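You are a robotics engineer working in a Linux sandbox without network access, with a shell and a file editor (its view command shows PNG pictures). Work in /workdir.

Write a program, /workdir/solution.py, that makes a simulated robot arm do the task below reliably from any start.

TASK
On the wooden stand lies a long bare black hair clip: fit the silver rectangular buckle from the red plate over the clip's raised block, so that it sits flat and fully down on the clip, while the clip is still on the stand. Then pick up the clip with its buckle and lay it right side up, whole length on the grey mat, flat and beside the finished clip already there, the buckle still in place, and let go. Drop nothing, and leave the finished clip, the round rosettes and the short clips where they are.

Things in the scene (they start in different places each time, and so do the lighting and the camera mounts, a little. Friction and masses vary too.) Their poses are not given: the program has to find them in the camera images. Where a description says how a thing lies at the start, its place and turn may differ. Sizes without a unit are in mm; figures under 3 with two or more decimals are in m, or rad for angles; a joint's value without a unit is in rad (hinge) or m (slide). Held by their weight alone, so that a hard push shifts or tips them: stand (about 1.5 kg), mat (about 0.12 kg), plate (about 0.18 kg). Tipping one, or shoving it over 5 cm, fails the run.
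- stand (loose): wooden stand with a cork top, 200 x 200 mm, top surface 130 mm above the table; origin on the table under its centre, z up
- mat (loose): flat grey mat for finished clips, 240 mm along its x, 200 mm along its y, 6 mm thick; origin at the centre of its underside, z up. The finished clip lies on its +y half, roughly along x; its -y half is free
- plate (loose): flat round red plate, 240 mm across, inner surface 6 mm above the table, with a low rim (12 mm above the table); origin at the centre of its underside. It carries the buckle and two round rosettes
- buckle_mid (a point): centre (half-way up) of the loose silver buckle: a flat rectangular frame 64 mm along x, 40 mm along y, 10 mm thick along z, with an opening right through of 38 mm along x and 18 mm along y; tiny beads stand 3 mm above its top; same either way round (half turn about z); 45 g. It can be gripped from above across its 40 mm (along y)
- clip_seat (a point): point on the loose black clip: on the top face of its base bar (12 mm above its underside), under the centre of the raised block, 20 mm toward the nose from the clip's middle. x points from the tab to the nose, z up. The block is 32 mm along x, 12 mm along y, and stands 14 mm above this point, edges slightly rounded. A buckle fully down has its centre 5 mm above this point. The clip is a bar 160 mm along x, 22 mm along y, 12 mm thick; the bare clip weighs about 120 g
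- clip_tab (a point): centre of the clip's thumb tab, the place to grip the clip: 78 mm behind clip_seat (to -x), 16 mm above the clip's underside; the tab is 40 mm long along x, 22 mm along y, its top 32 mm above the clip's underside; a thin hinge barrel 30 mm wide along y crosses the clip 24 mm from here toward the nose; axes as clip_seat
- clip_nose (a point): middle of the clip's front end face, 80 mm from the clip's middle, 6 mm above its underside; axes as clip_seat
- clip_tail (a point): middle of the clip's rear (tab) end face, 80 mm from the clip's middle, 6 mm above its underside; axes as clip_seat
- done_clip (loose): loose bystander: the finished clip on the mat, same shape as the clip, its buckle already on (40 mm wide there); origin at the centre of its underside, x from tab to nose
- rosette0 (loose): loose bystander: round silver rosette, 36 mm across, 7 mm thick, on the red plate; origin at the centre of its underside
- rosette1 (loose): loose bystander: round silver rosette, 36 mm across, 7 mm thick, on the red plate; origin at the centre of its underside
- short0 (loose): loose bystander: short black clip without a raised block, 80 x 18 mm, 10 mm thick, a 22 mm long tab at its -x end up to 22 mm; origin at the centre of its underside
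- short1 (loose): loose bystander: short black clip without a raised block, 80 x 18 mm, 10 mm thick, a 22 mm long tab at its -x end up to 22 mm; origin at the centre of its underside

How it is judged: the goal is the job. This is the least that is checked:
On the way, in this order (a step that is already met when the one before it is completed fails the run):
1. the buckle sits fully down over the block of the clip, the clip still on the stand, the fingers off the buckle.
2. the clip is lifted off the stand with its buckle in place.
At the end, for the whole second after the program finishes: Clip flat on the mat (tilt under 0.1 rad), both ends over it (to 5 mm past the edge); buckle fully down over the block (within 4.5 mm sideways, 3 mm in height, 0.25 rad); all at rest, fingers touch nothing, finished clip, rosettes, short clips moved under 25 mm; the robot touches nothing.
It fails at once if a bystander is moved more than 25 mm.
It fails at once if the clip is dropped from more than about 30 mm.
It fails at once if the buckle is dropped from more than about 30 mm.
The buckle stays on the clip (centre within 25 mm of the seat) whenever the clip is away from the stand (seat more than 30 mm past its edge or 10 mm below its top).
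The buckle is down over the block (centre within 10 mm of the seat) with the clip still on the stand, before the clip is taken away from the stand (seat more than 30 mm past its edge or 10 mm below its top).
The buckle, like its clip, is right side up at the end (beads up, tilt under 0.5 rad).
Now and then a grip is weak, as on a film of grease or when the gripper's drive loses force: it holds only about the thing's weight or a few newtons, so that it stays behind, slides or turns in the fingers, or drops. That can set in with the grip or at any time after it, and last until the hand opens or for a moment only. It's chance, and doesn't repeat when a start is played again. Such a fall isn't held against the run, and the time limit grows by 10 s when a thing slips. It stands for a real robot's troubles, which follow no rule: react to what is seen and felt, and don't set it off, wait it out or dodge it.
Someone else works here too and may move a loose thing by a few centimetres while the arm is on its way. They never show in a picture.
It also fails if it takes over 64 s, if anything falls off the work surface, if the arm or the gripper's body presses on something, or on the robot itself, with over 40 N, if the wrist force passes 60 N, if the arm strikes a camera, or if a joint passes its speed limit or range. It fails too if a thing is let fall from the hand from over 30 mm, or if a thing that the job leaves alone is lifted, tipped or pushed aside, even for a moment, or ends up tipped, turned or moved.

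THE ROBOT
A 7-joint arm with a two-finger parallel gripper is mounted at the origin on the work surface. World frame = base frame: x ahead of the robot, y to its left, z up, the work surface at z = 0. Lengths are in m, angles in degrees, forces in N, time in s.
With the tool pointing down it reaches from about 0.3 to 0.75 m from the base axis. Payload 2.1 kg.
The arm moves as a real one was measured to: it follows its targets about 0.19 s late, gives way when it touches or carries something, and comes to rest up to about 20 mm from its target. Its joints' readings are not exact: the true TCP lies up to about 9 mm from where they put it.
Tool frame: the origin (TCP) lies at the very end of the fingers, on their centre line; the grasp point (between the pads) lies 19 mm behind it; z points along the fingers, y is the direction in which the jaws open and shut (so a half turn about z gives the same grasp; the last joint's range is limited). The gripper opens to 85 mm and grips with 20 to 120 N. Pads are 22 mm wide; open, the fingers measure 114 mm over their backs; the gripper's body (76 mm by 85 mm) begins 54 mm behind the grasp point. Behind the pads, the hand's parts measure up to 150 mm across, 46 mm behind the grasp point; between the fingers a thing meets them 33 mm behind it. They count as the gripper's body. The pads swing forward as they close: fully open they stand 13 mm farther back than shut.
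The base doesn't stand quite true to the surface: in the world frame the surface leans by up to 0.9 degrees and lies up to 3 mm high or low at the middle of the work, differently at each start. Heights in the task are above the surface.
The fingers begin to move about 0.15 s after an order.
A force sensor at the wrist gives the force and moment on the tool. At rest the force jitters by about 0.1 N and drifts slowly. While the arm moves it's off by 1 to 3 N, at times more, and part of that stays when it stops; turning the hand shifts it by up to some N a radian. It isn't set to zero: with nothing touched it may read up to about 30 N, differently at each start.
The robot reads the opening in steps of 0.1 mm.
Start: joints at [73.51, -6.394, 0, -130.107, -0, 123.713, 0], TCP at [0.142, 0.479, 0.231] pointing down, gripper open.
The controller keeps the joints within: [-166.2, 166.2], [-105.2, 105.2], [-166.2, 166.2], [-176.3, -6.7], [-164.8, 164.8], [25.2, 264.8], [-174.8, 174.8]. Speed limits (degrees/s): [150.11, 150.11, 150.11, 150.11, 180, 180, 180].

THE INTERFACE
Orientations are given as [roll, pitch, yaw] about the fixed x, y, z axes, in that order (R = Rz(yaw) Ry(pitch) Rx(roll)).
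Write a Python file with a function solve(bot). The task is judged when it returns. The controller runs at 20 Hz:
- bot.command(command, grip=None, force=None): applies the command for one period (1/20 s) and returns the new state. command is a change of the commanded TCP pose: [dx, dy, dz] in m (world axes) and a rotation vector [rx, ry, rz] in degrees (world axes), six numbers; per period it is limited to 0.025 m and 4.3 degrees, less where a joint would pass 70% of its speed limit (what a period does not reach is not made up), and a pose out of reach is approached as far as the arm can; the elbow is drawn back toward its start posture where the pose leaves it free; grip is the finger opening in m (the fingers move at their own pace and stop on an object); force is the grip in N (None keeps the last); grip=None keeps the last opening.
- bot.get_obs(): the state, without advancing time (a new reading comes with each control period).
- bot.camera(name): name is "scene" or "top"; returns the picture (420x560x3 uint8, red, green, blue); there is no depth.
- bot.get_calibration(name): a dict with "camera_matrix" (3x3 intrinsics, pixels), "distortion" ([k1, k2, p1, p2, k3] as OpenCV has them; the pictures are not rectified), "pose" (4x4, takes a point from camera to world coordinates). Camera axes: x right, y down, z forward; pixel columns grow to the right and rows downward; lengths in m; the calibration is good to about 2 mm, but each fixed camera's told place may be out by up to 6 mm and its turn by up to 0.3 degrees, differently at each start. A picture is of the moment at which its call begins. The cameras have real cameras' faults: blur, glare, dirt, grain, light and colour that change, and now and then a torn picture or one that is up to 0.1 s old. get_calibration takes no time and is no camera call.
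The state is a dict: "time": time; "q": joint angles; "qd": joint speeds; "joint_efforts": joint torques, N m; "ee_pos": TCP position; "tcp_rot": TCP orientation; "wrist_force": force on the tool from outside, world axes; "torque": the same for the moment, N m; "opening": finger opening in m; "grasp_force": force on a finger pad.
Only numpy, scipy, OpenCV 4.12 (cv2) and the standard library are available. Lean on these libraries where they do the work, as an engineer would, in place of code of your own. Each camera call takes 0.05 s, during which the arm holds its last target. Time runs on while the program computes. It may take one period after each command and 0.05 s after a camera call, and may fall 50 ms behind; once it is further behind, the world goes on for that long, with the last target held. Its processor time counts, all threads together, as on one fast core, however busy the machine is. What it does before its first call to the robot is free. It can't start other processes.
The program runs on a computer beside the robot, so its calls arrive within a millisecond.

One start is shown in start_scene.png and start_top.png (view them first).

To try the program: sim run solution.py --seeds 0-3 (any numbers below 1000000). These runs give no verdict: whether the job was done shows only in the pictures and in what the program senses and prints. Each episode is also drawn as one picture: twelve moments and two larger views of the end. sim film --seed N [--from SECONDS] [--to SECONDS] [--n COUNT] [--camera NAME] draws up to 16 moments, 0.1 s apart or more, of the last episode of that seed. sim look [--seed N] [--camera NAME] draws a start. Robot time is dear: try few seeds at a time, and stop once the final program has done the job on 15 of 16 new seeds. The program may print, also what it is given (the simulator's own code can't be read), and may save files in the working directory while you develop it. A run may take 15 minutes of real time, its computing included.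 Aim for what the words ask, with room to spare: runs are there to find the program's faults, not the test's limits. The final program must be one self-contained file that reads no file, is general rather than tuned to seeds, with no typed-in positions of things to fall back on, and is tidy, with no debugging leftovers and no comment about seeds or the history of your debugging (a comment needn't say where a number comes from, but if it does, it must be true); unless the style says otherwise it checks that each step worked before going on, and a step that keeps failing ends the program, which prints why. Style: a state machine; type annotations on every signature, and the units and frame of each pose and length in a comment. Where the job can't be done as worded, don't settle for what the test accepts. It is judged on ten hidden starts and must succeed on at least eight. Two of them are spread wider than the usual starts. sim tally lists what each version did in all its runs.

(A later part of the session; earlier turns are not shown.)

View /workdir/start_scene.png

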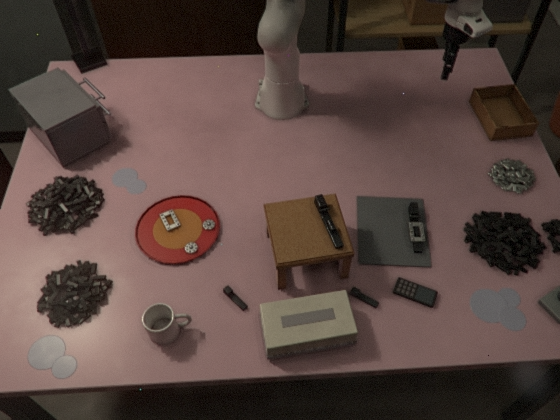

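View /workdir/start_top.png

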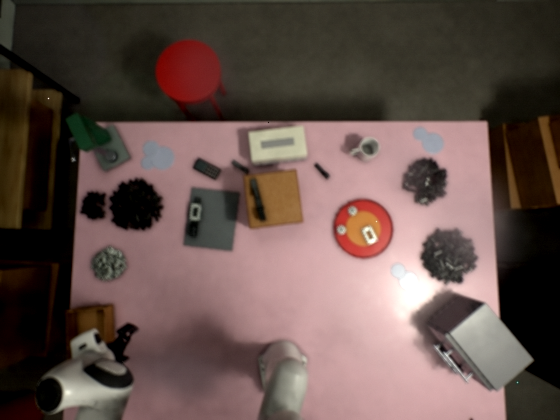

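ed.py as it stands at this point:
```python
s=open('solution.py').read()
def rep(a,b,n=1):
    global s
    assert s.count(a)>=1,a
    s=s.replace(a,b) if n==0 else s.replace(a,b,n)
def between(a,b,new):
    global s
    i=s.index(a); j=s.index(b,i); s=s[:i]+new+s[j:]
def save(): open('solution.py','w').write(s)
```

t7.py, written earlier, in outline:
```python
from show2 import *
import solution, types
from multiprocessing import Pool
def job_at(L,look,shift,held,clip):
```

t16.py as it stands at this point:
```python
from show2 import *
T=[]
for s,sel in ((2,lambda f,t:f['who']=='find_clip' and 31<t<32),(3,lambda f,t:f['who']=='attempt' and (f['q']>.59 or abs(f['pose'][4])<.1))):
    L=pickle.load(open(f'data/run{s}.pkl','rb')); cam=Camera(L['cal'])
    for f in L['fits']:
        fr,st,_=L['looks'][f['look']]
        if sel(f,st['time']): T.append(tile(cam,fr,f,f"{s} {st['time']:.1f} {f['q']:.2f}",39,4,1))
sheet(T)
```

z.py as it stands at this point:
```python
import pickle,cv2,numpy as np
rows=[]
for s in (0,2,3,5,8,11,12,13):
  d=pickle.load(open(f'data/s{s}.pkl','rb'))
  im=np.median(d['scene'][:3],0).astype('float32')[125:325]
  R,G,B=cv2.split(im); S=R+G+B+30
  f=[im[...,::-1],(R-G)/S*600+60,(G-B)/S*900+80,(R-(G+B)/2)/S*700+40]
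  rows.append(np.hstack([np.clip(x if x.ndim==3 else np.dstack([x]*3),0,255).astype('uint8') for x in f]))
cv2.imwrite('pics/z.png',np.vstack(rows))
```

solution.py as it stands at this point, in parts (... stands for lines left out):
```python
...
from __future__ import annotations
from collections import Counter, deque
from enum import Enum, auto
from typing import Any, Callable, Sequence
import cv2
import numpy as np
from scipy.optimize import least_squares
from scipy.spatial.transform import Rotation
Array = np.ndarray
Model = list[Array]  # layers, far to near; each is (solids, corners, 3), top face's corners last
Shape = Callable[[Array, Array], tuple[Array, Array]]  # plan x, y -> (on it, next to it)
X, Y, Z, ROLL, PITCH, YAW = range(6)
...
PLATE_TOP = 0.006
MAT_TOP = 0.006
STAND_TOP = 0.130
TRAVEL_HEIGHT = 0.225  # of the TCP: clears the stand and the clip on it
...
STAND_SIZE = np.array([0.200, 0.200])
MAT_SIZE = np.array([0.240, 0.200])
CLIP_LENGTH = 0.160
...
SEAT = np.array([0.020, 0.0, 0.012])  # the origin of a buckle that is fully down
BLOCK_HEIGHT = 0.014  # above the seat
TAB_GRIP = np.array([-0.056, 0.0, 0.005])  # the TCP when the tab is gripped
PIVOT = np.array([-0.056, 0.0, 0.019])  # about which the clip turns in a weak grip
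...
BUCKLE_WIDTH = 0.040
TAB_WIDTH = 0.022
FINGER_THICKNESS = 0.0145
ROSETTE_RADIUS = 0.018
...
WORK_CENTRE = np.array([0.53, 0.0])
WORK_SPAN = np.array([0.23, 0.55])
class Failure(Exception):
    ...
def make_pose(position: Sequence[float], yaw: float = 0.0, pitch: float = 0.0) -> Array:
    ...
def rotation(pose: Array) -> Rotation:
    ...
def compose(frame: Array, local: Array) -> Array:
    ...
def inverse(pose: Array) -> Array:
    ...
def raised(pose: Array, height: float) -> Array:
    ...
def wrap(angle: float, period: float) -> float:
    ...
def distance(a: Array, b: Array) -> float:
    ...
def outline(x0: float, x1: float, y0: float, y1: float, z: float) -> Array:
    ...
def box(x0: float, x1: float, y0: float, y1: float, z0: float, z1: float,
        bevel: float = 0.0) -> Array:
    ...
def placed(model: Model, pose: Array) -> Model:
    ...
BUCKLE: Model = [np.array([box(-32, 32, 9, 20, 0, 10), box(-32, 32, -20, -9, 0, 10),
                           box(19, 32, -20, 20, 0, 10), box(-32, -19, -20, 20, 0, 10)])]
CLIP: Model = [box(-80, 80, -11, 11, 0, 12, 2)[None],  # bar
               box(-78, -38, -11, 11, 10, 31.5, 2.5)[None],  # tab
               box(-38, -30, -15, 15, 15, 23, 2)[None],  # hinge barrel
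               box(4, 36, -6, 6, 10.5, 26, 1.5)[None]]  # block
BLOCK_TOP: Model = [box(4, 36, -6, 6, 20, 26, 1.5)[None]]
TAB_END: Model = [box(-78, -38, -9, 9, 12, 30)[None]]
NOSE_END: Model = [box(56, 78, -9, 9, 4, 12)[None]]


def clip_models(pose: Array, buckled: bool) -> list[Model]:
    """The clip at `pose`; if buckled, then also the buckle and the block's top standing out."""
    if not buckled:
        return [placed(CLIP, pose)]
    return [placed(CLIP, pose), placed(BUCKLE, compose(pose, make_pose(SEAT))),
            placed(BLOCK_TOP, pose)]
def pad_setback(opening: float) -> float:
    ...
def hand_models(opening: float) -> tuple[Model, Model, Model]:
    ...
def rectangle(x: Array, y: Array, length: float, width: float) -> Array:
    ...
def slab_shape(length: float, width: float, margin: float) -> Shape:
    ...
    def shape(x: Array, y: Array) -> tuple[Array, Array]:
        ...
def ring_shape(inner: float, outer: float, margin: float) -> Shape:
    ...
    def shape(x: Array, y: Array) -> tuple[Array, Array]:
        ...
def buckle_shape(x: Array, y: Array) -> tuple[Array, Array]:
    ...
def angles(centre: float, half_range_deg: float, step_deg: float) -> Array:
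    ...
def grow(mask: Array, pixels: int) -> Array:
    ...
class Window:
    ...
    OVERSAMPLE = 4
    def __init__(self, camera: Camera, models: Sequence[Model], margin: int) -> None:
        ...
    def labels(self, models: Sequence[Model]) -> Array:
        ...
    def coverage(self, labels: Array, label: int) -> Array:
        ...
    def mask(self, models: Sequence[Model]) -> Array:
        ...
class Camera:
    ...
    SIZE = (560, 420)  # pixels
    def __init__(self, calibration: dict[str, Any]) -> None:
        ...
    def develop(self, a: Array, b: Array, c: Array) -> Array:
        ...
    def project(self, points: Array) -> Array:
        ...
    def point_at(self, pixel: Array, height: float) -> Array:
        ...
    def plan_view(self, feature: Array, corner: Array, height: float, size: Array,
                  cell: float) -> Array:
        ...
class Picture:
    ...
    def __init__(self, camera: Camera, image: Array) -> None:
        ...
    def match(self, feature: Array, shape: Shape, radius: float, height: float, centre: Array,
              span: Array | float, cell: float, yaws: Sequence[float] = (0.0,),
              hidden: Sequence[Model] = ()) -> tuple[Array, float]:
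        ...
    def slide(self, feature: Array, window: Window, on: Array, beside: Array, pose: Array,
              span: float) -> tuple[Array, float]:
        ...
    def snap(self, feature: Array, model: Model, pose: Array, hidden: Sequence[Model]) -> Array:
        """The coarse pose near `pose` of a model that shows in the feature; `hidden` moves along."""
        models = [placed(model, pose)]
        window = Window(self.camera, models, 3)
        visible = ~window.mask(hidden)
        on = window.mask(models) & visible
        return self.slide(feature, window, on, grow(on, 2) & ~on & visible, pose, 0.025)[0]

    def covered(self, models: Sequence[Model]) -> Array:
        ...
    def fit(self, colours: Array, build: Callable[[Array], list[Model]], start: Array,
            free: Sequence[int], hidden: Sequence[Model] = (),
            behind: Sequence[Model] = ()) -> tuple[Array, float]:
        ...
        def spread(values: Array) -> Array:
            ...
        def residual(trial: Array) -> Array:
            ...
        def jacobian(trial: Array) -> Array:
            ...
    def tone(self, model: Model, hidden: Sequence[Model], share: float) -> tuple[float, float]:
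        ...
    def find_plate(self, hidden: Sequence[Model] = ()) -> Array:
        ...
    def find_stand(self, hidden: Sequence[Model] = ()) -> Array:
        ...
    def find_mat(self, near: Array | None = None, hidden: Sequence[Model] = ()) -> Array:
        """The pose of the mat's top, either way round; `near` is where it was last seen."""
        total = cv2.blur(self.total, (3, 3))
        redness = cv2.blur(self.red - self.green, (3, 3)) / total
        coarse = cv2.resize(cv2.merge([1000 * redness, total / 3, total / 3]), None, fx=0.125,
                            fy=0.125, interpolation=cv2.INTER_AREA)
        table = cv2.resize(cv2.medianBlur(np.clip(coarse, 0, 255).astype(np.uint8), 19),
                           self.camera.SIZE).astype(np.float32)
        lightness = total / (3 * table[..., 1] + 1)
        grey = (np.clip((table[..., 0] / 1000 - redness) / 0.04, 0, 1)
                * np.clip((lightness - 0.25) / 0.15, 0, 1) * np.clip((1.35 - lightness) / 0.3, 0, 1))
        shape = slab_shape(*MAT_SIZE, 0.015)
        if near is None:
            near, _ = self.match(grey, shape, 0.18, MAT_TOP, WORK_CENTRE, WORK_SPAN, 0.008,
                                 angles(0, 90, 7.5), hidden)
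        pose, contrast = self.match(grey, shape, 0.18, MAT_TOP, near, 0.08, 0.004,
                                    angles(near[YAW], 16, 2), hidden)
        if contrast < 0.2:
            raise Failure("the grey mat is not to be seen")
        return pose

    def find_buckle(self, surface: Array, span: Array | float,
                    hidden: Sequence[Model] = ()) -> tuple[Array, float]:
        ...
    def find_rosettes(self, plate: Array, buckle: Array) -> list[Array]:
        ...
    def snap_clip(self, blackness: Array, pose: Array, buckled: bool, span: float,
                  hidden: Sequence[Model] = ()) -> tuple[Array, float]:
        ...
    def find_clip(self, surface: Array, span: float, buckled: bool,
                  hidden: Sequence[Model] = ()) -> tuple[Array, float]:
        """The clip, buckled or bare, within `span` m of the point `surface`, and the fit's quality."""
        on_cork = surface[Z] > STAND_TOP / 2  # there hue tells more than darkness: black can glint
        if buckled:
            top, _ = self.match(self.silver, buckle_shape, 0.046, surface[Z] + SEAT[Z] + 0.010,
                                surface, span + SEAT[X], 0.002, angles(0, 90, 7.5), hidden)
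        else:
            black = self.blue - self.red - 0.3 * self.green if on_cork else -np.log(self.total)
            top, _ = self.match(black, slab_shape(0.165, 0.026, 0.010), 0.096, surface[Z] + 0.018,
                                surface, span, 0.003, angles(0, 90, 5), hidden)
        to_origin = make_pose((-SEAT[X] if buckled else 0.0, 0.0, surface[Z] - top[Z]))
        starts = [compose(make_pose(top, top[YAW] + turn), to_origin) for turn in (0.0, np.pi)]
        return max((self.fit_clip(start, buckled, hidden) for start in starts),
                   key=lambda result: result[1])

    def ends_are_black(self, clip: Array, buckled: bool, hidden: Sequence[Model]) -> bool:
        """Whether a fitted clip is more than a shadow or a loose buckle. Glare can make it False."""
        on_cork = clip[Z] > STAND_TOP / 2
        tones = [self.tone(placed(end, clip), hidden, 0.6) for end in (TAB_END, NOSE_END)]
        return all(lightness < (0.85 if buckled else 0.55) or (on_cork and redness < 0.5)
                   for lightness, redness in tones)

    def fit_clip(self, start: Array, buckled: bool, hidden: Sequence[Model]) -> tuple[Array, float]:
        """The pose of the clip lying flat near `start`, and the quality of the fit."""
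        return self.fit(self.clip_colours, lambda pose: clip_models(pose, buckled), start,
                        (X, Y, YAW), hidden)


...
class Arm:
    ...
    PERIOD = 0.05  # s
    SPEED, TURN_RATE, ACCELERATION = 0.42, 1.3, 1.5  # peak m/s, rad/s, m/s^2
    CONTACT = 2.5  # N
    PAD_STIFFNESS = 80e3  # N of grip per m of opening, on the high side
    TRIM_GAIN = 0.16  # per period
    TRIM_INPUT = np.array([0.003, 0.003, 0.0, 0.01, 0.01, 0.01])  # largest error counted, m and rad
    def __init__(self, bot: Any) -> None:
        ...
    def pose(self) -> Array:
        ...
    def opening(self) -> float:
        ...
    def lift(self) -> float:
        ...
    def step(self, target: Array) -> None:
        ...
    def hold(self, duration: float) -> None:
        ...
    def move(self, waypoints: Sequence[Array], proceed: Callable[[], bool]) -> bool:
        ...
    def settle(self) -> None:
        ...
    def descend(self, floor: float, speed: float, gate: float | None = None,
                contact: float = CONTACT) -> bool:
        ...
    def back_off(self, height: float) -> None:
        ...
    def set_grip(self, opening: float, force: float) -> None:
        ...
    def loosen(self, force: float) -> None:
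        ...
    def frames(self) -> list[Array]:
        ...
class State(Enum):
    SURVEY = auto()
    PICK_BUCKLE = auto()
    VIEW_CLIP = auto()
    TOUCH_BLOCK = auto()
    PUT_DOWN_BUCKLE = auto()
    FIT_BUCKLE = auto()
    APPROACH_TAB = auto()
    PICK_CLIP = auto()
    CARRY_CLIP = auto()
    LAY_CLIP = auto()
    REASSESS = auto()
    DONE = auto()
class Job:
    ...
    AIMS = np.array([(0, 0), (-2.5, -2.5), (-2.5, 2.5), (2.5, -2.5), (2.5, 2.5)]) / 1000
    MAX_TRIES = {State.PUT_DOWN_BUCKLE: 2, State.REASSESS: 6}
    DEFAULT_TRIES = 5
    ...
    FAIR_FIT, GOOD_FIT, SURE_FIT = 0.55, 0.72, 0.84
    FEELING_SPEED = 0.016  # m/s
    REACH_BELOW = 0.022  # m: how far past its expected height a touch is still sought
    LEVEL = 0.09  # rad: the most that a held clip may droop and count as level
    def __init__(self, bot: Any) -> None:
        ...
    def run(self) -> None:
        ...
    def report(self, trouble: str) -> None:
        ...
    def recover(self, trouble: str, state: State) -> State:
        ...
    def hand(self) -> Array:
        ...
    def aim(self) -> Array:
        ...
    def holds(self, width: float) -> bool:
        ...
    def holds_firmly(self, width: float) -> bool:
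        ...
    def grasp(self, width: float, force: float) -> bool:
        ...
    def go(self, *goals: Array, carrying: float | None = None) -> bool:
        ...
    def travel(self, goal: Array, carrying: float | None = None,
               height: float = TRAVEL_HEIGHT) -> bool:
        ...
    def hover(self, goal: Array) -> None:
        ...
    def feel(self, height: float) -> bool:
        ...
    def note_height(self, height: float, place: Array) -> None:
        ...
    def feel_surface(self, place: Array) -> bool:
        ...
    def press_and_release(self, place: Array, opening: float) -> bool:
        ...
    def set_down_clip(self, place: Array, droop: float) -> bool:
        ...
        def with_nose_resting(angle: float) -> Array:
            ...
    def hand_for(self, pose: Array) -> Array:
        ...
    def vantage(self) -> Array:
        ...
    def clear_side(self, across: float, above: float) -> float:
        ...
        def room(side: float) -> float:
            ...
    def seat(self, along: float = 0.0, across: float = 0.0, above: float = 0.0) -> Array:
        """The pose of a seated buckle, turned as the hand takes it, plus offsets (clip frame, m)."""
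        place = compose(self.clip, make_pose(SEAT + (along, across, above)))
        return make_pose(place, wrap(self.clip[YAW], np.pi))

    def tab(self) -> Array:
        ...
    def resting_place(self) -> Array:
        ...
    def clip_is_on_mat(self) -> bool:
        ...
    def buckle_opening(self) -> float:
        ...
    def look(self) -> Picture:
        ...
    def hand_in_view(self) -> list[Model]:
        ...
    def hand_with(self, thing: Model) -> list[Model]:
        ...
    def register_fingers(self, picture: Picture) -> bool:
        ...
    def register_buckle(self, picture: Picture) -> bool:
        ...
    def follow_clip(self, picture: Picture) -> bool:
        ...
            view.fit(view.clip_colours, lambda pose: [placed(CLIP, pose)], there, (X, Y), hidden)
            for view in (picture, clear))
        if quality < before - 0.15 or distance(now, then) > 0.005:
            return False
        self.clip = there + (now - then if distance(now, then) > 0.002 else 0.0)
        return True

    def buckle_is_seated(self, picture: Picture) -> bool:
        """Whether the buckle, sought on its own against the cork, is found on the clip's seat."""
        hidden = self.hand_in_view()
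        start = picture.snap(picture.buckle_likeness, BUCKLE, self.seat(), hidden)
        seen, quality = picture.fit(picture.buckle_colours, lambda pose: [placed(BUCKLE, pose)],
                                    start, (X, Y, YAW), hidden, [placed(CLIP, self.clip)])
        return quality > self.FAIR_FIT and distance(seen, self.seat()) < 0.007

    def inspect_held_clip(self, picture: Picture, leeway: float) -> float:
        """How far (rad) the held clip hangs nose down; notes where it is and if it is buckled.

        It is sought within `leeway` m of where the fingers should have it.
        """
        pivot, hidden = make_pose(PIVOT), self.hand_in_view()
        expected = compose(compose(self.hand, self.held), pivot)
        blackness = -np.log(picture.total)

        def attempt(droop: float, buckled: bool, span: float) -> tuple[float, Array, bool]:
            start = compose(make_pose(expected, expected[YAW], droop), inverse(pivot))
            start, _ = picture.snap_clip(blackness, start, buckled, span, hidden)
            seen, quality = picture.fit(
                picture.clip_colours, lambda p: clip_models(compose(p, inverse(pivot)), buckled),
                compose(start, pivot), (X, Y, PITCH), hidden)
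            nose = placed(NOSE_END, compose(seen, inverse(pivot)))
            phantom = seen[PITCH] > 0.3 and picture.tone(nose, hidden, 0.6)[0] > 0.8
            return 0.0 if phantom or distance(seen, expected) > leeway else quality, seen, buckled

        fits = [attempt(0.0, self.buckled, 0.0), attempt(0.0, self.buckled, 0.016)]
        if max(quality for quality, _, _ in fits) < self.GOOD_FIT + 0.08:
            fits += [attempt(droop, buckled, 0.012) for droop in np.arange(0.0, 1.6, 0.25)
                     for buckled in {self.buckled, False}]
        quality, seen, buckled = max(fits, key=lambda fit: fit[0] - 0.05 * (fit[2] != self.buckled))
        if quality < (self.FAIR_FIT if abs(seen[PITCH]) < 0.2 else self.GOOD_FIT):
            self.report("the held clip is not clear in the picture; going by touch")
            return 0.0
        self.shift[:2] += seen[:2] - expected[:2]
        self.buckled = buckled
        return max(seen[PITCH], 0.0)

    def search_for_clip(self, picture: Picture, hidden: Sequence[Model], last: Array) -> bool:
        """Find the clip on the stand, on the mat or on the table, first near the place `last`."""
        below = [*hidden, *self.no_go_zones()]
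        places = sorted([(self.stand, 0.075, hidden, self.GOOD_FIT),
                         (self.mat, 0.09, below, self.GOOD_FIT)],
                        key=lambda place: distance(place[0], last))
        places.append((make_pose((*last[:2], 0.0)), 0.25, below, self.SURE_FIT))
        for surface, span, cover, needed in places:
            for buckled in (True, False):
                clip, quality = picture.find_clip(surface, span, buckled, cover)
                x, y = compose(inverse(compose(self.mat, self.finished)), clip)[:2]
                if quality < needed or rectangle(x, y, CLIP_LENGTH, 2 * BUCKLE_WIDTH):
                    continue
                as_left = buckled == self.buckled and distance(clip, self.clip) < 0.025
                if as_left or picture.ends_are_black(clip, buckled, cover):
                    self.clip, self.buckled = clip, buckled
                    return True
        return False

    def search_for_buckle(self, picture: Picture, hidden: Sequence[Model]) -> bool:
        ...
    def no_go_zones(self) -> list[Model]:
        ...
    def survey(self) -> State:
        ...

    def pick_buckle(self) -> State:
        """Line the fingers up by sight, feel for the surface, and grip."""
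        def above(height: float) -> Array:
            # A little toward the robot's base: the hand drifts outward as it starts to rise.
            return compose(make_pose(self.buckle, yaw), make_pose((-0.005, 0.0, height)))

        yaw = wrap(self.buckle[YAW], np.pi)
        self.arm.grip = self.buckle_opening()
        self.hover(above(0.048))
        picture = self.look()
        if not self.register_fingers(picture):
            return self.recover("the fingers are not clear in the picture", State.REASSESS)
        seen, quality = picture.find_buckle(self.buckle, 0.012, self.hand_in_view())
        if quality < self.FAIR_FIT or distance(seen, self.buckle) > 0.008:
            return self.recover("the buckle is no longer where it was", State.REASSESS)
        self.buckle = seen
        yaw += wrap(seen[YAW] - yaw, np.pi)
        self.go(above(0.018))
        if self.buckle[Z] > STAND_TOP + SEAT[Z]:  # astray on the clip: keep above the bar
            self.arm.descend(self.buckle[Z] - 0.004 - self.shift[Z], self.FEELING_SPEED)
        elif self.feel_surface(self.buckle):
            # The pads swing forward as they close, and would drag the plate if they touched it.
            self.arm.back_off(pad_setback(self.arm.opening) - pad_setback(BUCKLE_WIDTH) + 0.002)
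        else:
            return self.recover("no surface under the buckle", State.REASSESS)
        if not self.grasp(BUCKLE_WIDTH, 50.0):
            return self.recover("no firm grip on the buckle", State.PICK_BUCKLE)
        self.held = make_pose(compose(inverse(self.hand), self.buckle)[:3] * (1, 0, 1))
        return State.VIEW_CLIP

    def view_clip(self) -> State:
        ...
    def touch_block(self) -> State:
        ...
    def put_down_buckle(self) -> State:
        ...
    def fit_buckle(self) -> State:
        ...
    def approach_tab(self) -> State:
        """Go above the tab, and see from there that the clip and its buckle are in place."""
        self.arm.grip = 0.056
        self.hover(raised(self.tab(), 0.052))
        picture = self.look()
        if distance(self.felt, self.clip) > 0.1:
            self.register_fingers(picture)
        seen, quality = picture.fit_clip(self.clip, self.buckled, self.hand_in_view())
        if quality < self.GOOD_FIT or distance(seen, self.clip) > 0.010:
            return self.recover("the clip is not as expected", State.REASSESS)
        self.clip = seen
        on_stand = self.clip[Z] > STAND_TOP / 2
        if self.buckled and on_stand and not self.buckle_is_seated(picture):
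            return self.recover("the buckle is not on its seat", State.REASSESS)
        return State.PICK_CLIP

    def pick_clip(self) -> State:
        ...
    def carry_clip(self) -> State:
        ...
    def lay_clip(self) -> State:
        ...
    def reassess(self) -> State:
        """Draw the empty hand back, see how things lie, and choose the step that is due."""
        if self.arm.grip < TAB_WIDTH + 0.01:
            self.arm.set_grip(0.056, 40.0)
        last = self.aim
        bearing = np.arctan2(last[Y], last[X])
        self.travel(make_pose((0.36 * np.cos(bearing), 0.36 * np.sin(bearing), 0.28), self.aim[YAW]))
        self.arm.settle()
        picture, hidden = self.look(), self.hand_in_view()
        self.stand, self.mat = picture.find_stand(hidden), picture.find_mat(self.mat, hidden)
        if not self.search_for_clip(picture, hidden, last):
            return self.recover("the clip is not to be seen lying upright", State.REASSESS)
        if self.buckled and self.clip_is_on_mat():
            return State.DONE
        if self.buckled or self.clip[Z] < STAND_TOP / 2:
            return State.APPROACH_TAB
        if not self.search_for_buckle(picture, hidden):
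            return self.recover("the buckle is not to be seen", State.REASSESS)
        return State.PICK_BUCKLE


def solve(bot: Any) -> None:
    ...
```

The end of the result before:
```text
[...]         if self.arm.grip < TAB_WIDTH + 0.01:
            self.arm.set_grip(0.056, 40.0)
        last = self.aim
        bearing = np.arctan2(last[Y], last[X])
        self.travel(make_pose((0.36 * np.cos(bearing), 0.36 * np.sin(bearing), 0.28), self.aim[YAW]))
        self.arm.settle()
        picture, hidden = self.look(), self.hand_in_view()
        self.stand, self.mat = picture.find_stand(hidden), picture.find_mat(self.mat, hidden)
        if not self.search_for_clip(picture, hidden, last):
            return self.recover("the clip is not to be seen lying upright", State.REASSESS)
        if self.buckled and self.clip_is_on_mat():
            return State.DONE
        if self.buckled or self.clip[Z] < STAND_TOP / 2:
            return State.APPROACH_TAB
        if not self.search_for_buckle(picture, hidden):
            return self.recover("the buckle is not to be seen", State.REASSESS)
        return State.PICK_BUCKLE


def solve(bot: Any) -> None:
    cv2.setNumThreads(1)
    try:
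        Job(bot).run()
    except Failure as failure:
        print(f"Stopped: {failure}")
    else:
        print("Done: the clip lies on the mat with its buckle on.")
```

```bash
cd /workdir && cat > p.py <<'E'
from ed import *
rep('''NOSE_END: Model = [box(56, 78, -9, 9, 4, 12)[None]]
''','''NOSE_END: Model = [box(56, 78, -9, 9, 4, 12)[None]]
BUCKLE_ENDS: Model = [np.array([box(-11, 0, -8, 8, 20, 22), box(40, 51, -8, 8, 20, 22)])]  # seated
''')
rep('''    def fit_clip(''','''    def shows_buckle(self, clip: Array) -> bool:
        """Whether the clip's bar is clearly lighter where a buckle would cross it than at its ends."""
        def brightness(part: Model) -> float:
            window = Window(self.camera, [placed(part, clip)], 1)
            return float(np.median(self.total[window.area][window.mask([placed(part, clip)])]))
        return brightness(BUCKLE_ENDS) > 1.25 * brightness(TAB_END + NOSE_END)

    def fit_clip(''')
between('''            # A little toward the robot's base''','''        yaw = wrap(self.buckle[YAW], np.pi)''','''            # The hand drifts away from the base as it starts to rise: aim short along the buckle.
            drift = 0.007 * np.cos(yaw - np.arctan2(self.buckle[Y], self.buckle[X]))
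            return compose(make_pose(self.buckle, yaw), make_pose((-drift, 0.0, height)))

''')
save()
E
python3 p.py; cat > t20.py <<'E'
from t7 import *
def ratio(p,clip):
    def b(part):
        w=Window(p.camera,[placed(part,clip)],1); return np.median(p.total[w.area][w.mask([placed(part,clip)])])
    return round(float(b(BUCKLE_ENDS)/b(TAB_END+NOSE_END)),2)
def one(s):
    L=pickle.load(open(f'data/run{s}.pkl','rb')); cam=Camera(L['cal']); P=lambda k:Picture(cam,cam.develop(*L['looks'][k][0]))
    def spy(p):
        log=[];m=p.match;p.match=lambda *a,**k:(r:=m(*a,**k),log.append(r[1]))[0]; return log
    p=P(0); log=spy(p); pl=p.find_plate(); st=p.find_stand(); mat=p.find_mat(); c0=np.round([log[0],log[1],log[3]],3).tolist()
    bare,_=p.find_clip(st,.075,False); fin,_=p.find_clip(mat,.09,True)
    r=dict(bare=ratio(p,bare),fin=ratio(p,fin),seat=[ratio(P(f['look']),[g for g in L['fits'] if g['look']==f['look'] and g['who']=='fit_clip'][0]['pose']) for f in L['fits'] if f['who']=='buckle_is_seated'] if s>5 else None)
    o=[]
    for e in [e for e in L['ev'] if e[0]=='lay_clip'][:1]:
        k=[i for i,l in enumerate(L['looks']) if l[1]['time']<=e[1]+.01][-1]
        for kk in (k,k+1):
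            j,p=job_at(L,kk,e[2],e[3],e[4]); log=spy(p); m=p.find_mat(mat,j.hand_with(CLIP)); t=p.find_stand(j.hand_with(CLIP))
            o.append((round(log[0],2),round(distance(m,mat)*1e3),round(log[1],3),round(distance(t,st)*1e3)))
    return s,c0,r,o
for r in Pool(4).map(one,range(2,19)): print(*r)
E
OMP_NUM_THREADS=1 python3 t20.py
```

```text
2 [0.141, 0.055, 0.708] {'bare': 0.8, 'fin': 2.6, 'seat': None} [(0.71, 4, 0.061, 0), (0.52, 4, 0.061, 0)]
3 [0.167, 0.064, 0.886] {'bare': 0.85, 'fin': 3.22, 'seat': None} [(0.81, 0, 0.07, 0), (0.73, 4, 0.07, 0)]
4 [0.159, 0.062, 0.775] {'bare': 0.87, 'fin': 2.44, 'seat': None} [(0.74, 0, 0.069, 0), (0.67, 0, 0.069, 0)]
5 [0.156, 0.052, 0.853] {'bare': 0.65, 'fin': 3.36, 'seat': None} [(0.82, 0, 0.058, 6), (0.74, 0, 0.059, 6)]
6 [0.165, 0.039, 0.837] {'bare': 0.74, 'fin': 2.69, 'seat': [2.6]} [(0.78, 0, 0.044, 0), (0.73, 0, 0.045, 0)]
7 [0.162, 0.05, 0.843] {'bare': 1.16, 'fin': 2.77, 'seat': [2.71]} [(0.8, 0, 0.063, 0), (0.75, 0, 0.062, 0)]
8 [0.175, 0.069, 0.832] {'bare': 0.85, 'fin': 3.71, 'seat': [3.07]} [(0.82, 0, 0.074, 0), (0.73, 4, 0.075, 0)]
9 [0.159, 0.043, 0.8] {'bare': 0.95, 'fin': 2.73, 'seat': [3.35]} [(0.78, 0, 0.049, 6), (0.73, 0, 0.05, 6)]
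10 [0.166, 0.048, 0.807] {'bare': 0.86, 'fin': 2.56, 'seat': [2.46]} [(0.76, 4, 0.052, 0), (0.67, 6, 0.052, 0)]
11 [0.168, 0.057, 0.862] {'bare': 0.91, 'fin': 3.3, 'seat': [2.58]} [(0.82, 0, 0.063, 6), (0.74, 4, 0.064, 6)]
12 [0.104, 0.056, 0.873] {'bare': 0.81, 'fin': 3.03, 'seat': [2.35]} [(0.76, 0, 0.064, 0), (0.74, 0, 0.064, 0)]
13 [0.178, 0.057, 0.763] {'bare': 0.71, 'fin': 2.71, 'seat': [2.17]} [(0.76, 4, 0.063, 6), (0.67, 0, 0.064, 6)]
14 [0.172, 0.056, 0.84] {'bare': 1.02, 'fin': 2.99, 'seat': [1.91, 1.96]} [(0.78, 4, 0.053, 0), (0.78, 4, 0.054, 0)]
15 [0.095, 0.064, 0.891] {'bare': 0.9, 'fin': 2.49, 'seat': [2.74]} [(0.84, 0, 0.068, 0), (0.75, 0, 0.068, 0)]
16 [0.117, 0.049, 0.682] {'bare': 0.95, 'fin': 2.46, 'seat': [1.83]} [(0.57, 4, 0.051, 0), (0.48, 8, 0.049, 0)]
17 [0.182, 0.056, 0.866] {'bare': 0.83, 'fin': 2.15, 'seat': [2.91, 2.9]} [(0.8, 0, 0.06, 0), (0.81, 0, 0.06, 0)]
18 [0.13, 0.057, 0.905] {'bare': 0.9, 'fin': 2.26, 'seat': [0.87]} []
```

```bash
cd /workdir && cat > p.py <<'E'
from ed import *
rep("> 1.25 * brightness","> 1.45 * brightness")
rep("Whether the clip's bar is clearly lighter where a buckle would cross it than at its ends.","Whether the clip is clearly lighter where a buckle would cross it than at its ends.")
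rep('''                if quality < needed or rectangle(x, y, CLIP_LENGTH, 2 * BUCKLE_WIDTH):
                    continue
''','''                if (quality < needed or rectangle(x, y, CLIP_LENGTH, 2 * BUCKLE_WIDTH)
                        or (buckled and not picture.shows_buckle(clip))):
                    continue
''')
rep('''        return quality > self.FAIR_FIT and distance(seen, self.seat()) < 0.007''','''        return (quality > self.FAIR_FIT and distance(seen, self.seat()) < 0.007
                and picture.shows_buckle(self.clip))''')
rep('''        self.buckled = buckled
        return max(seen''','''        self.buckled = buckled or picture.shows_buckle(compose(seen, inverse(pivot)))
        return max(seen''')
rep("The coarse pose near `pose` of a model that shows in the feature; `hidden` moves along.","The coarse pose near `pose` of a model high in the feature; `hidden` moves along.")
rep('''        grey = (np.clip((table[..., 0] / 1000 - redness) / 0.04, 0, 1)
                * np.clip((lightness - 0.25) / 0.15, 0, 1) * np.clip((1.35 - lightness) / 0.3, 0, 1))''','''        grey = (np.clip((table[..., 0] / 1000 - redness) / 0.04, 0, 1)
                * np.clip((lightness - 0.25) / 0.15, 0, 1)
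                * np.clip((1.35 - lightness) / 0.3, 0, 1))''')
rep("The clip, buckled or bare, within `span` m of the point `surface`, and the fit's quality.","The clip within `span` m of the point `surface`, and the quality of the fit.")
rep("Whether a fitted clip is more than a shadow or a loose buckle. Glare can make it False.","Whether a fitted clip is more than a shadow or a loose buckle; glare can hide it.")
rep("The pose of a seated buckle, turned as the hand takes it, plus offsets (clip frame, m).","A seated buckle's pose, turned as the hand takes it, plus offsets (clip frame, m).")
rep('''        self.travel(make_pose((0.36 * np.cos(bearing), 0.36 * np.sin(bearing), 0.28), self.aim[YAW]))
''','''        self.travel(make_pose((0.36 * np.cos(bearing), 0.36 * np.sin(bearing), 0.28), last[YAW]))
''')
rep('''        """Find the clip on the stand, on the mat or on the table, first near the place `last`."""''','''        """Find the clip on the stand, on the mat or on the table, first near the place `last`.

        Nothing that overlaps the finished clip counts.
        """''')
save()
E
python3 p.py; awk 'length>100{print FILENAME":"FNR": "length}' solution.py; python3 - <<'E'
import ast,re
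src=open('solution.py').read(); t=ast.parse(src)
for n in ast.walk(t):
    if isinstance(n,ast.FunctionDef):
        if n.returns is None or any(a.annotation is None for a in n.args.args if a.arg!='self'): print('unannotated',n.name)
        if len(re.findall(r'\b'+n.name+r'\b',src,re.I))<2: print('unused',n.name)
for m in set(re.findall(r'\b[A-Z][A-Z_]{2,}\b',src)):
    if len(re.findall(r'\b'+m+r'\b',src))<2: print('once',m)
E
sim run solution.py --seeds 100-103
cat > ends.py <<'E'
import sys,glob,cv2,numpy as np,os
T=[]
for s in sys.argv[1:]:
    f=max(glob.glob(f'pics/film_*_{s}.png'),key=os.path.getmtime); i=cv2.imread(f)
    e=i[675+110:675+330,600+90:1200-70]; e=cv2.resize(e,None,fx=2,fy=2,interpolation=cv2.INTER_CUBIC)
    s0=cv2.resize(i[55:165,45:265],(e.shape[1]//2*1,e.shape[0]//2)); e=(255*(e/255)**.8).astype('uint8'); cv2.putText(e,s,(4,24),0,.8,(0,255,0),2); T.append(e)
while len(T)%2:T.append(T[0]*0)
cv2.imwrite('pics/z.png',np.vstack([np.hstack(T[i:i+2]) for i in range(0,len(T),2)]))
E
python3 ends.py 100 101 102 103
```

View /workdir/pics/z.png

```text
once BORDER_REPLICATE
once MORPH_ELLIPSE
once INTER_LINEAR
once TM_CCOEFF_NORMED
once ROLL
once TM_CCORR
once INTER_CUBIC
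once CMP_EQ
once WARP_INVERSE_MAP
seed 100: ran (33.56 s, 0.86 s of it while the program computed)
  peaks (forces smoothed over 0.04 s; joint_speed as a share of its limit): {'wrist_N': 7.22, 'joint_speed': 0.39}
  printed:
    Done: the clip lies on the mat with its buckle on.
seed 101: ran (32.95 s, 0.75 s of it while the program computed)
  peaks (forces smoothed over 0.04 s; joint_speed as a share of its limit): {'wrist_N': 8.18, 'joint_speed': 0.37}
  printed:
    Done: the clip lies on the mat with its buckle on.
seed 102: ran (33.08 s, 1.03 s of it while the program computed)
  peaks (forces smoothed over 0.04 s; joint_speed as a share of its limit): {'wrist_N': 8.06, 'joint_speed': 0.58}
  printed:
    Done: the clip lies on the mat with its buckle on.
seed 103: ran (35.1 s, 0.8 s of it while the program computed)
  peaks (forces smoothed over 0.04 s; joint_speed as a share of its limit): {'wrist_N': 7.19, 'joint_speed': 0.4}
  printed:
    Done: the clip lies on the mat with its buckle on.
seed 100 drawn, picture: /workdir/pics/film_42_100.png
seed 101 drawn, picture: /workdir/pics/film_42_101.png
seed 102 drawn, picture: /workdir/pics/film_42_102.png
seed 103 drawn, picture: /workdir/pics/film_42_103.png
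4 run
```

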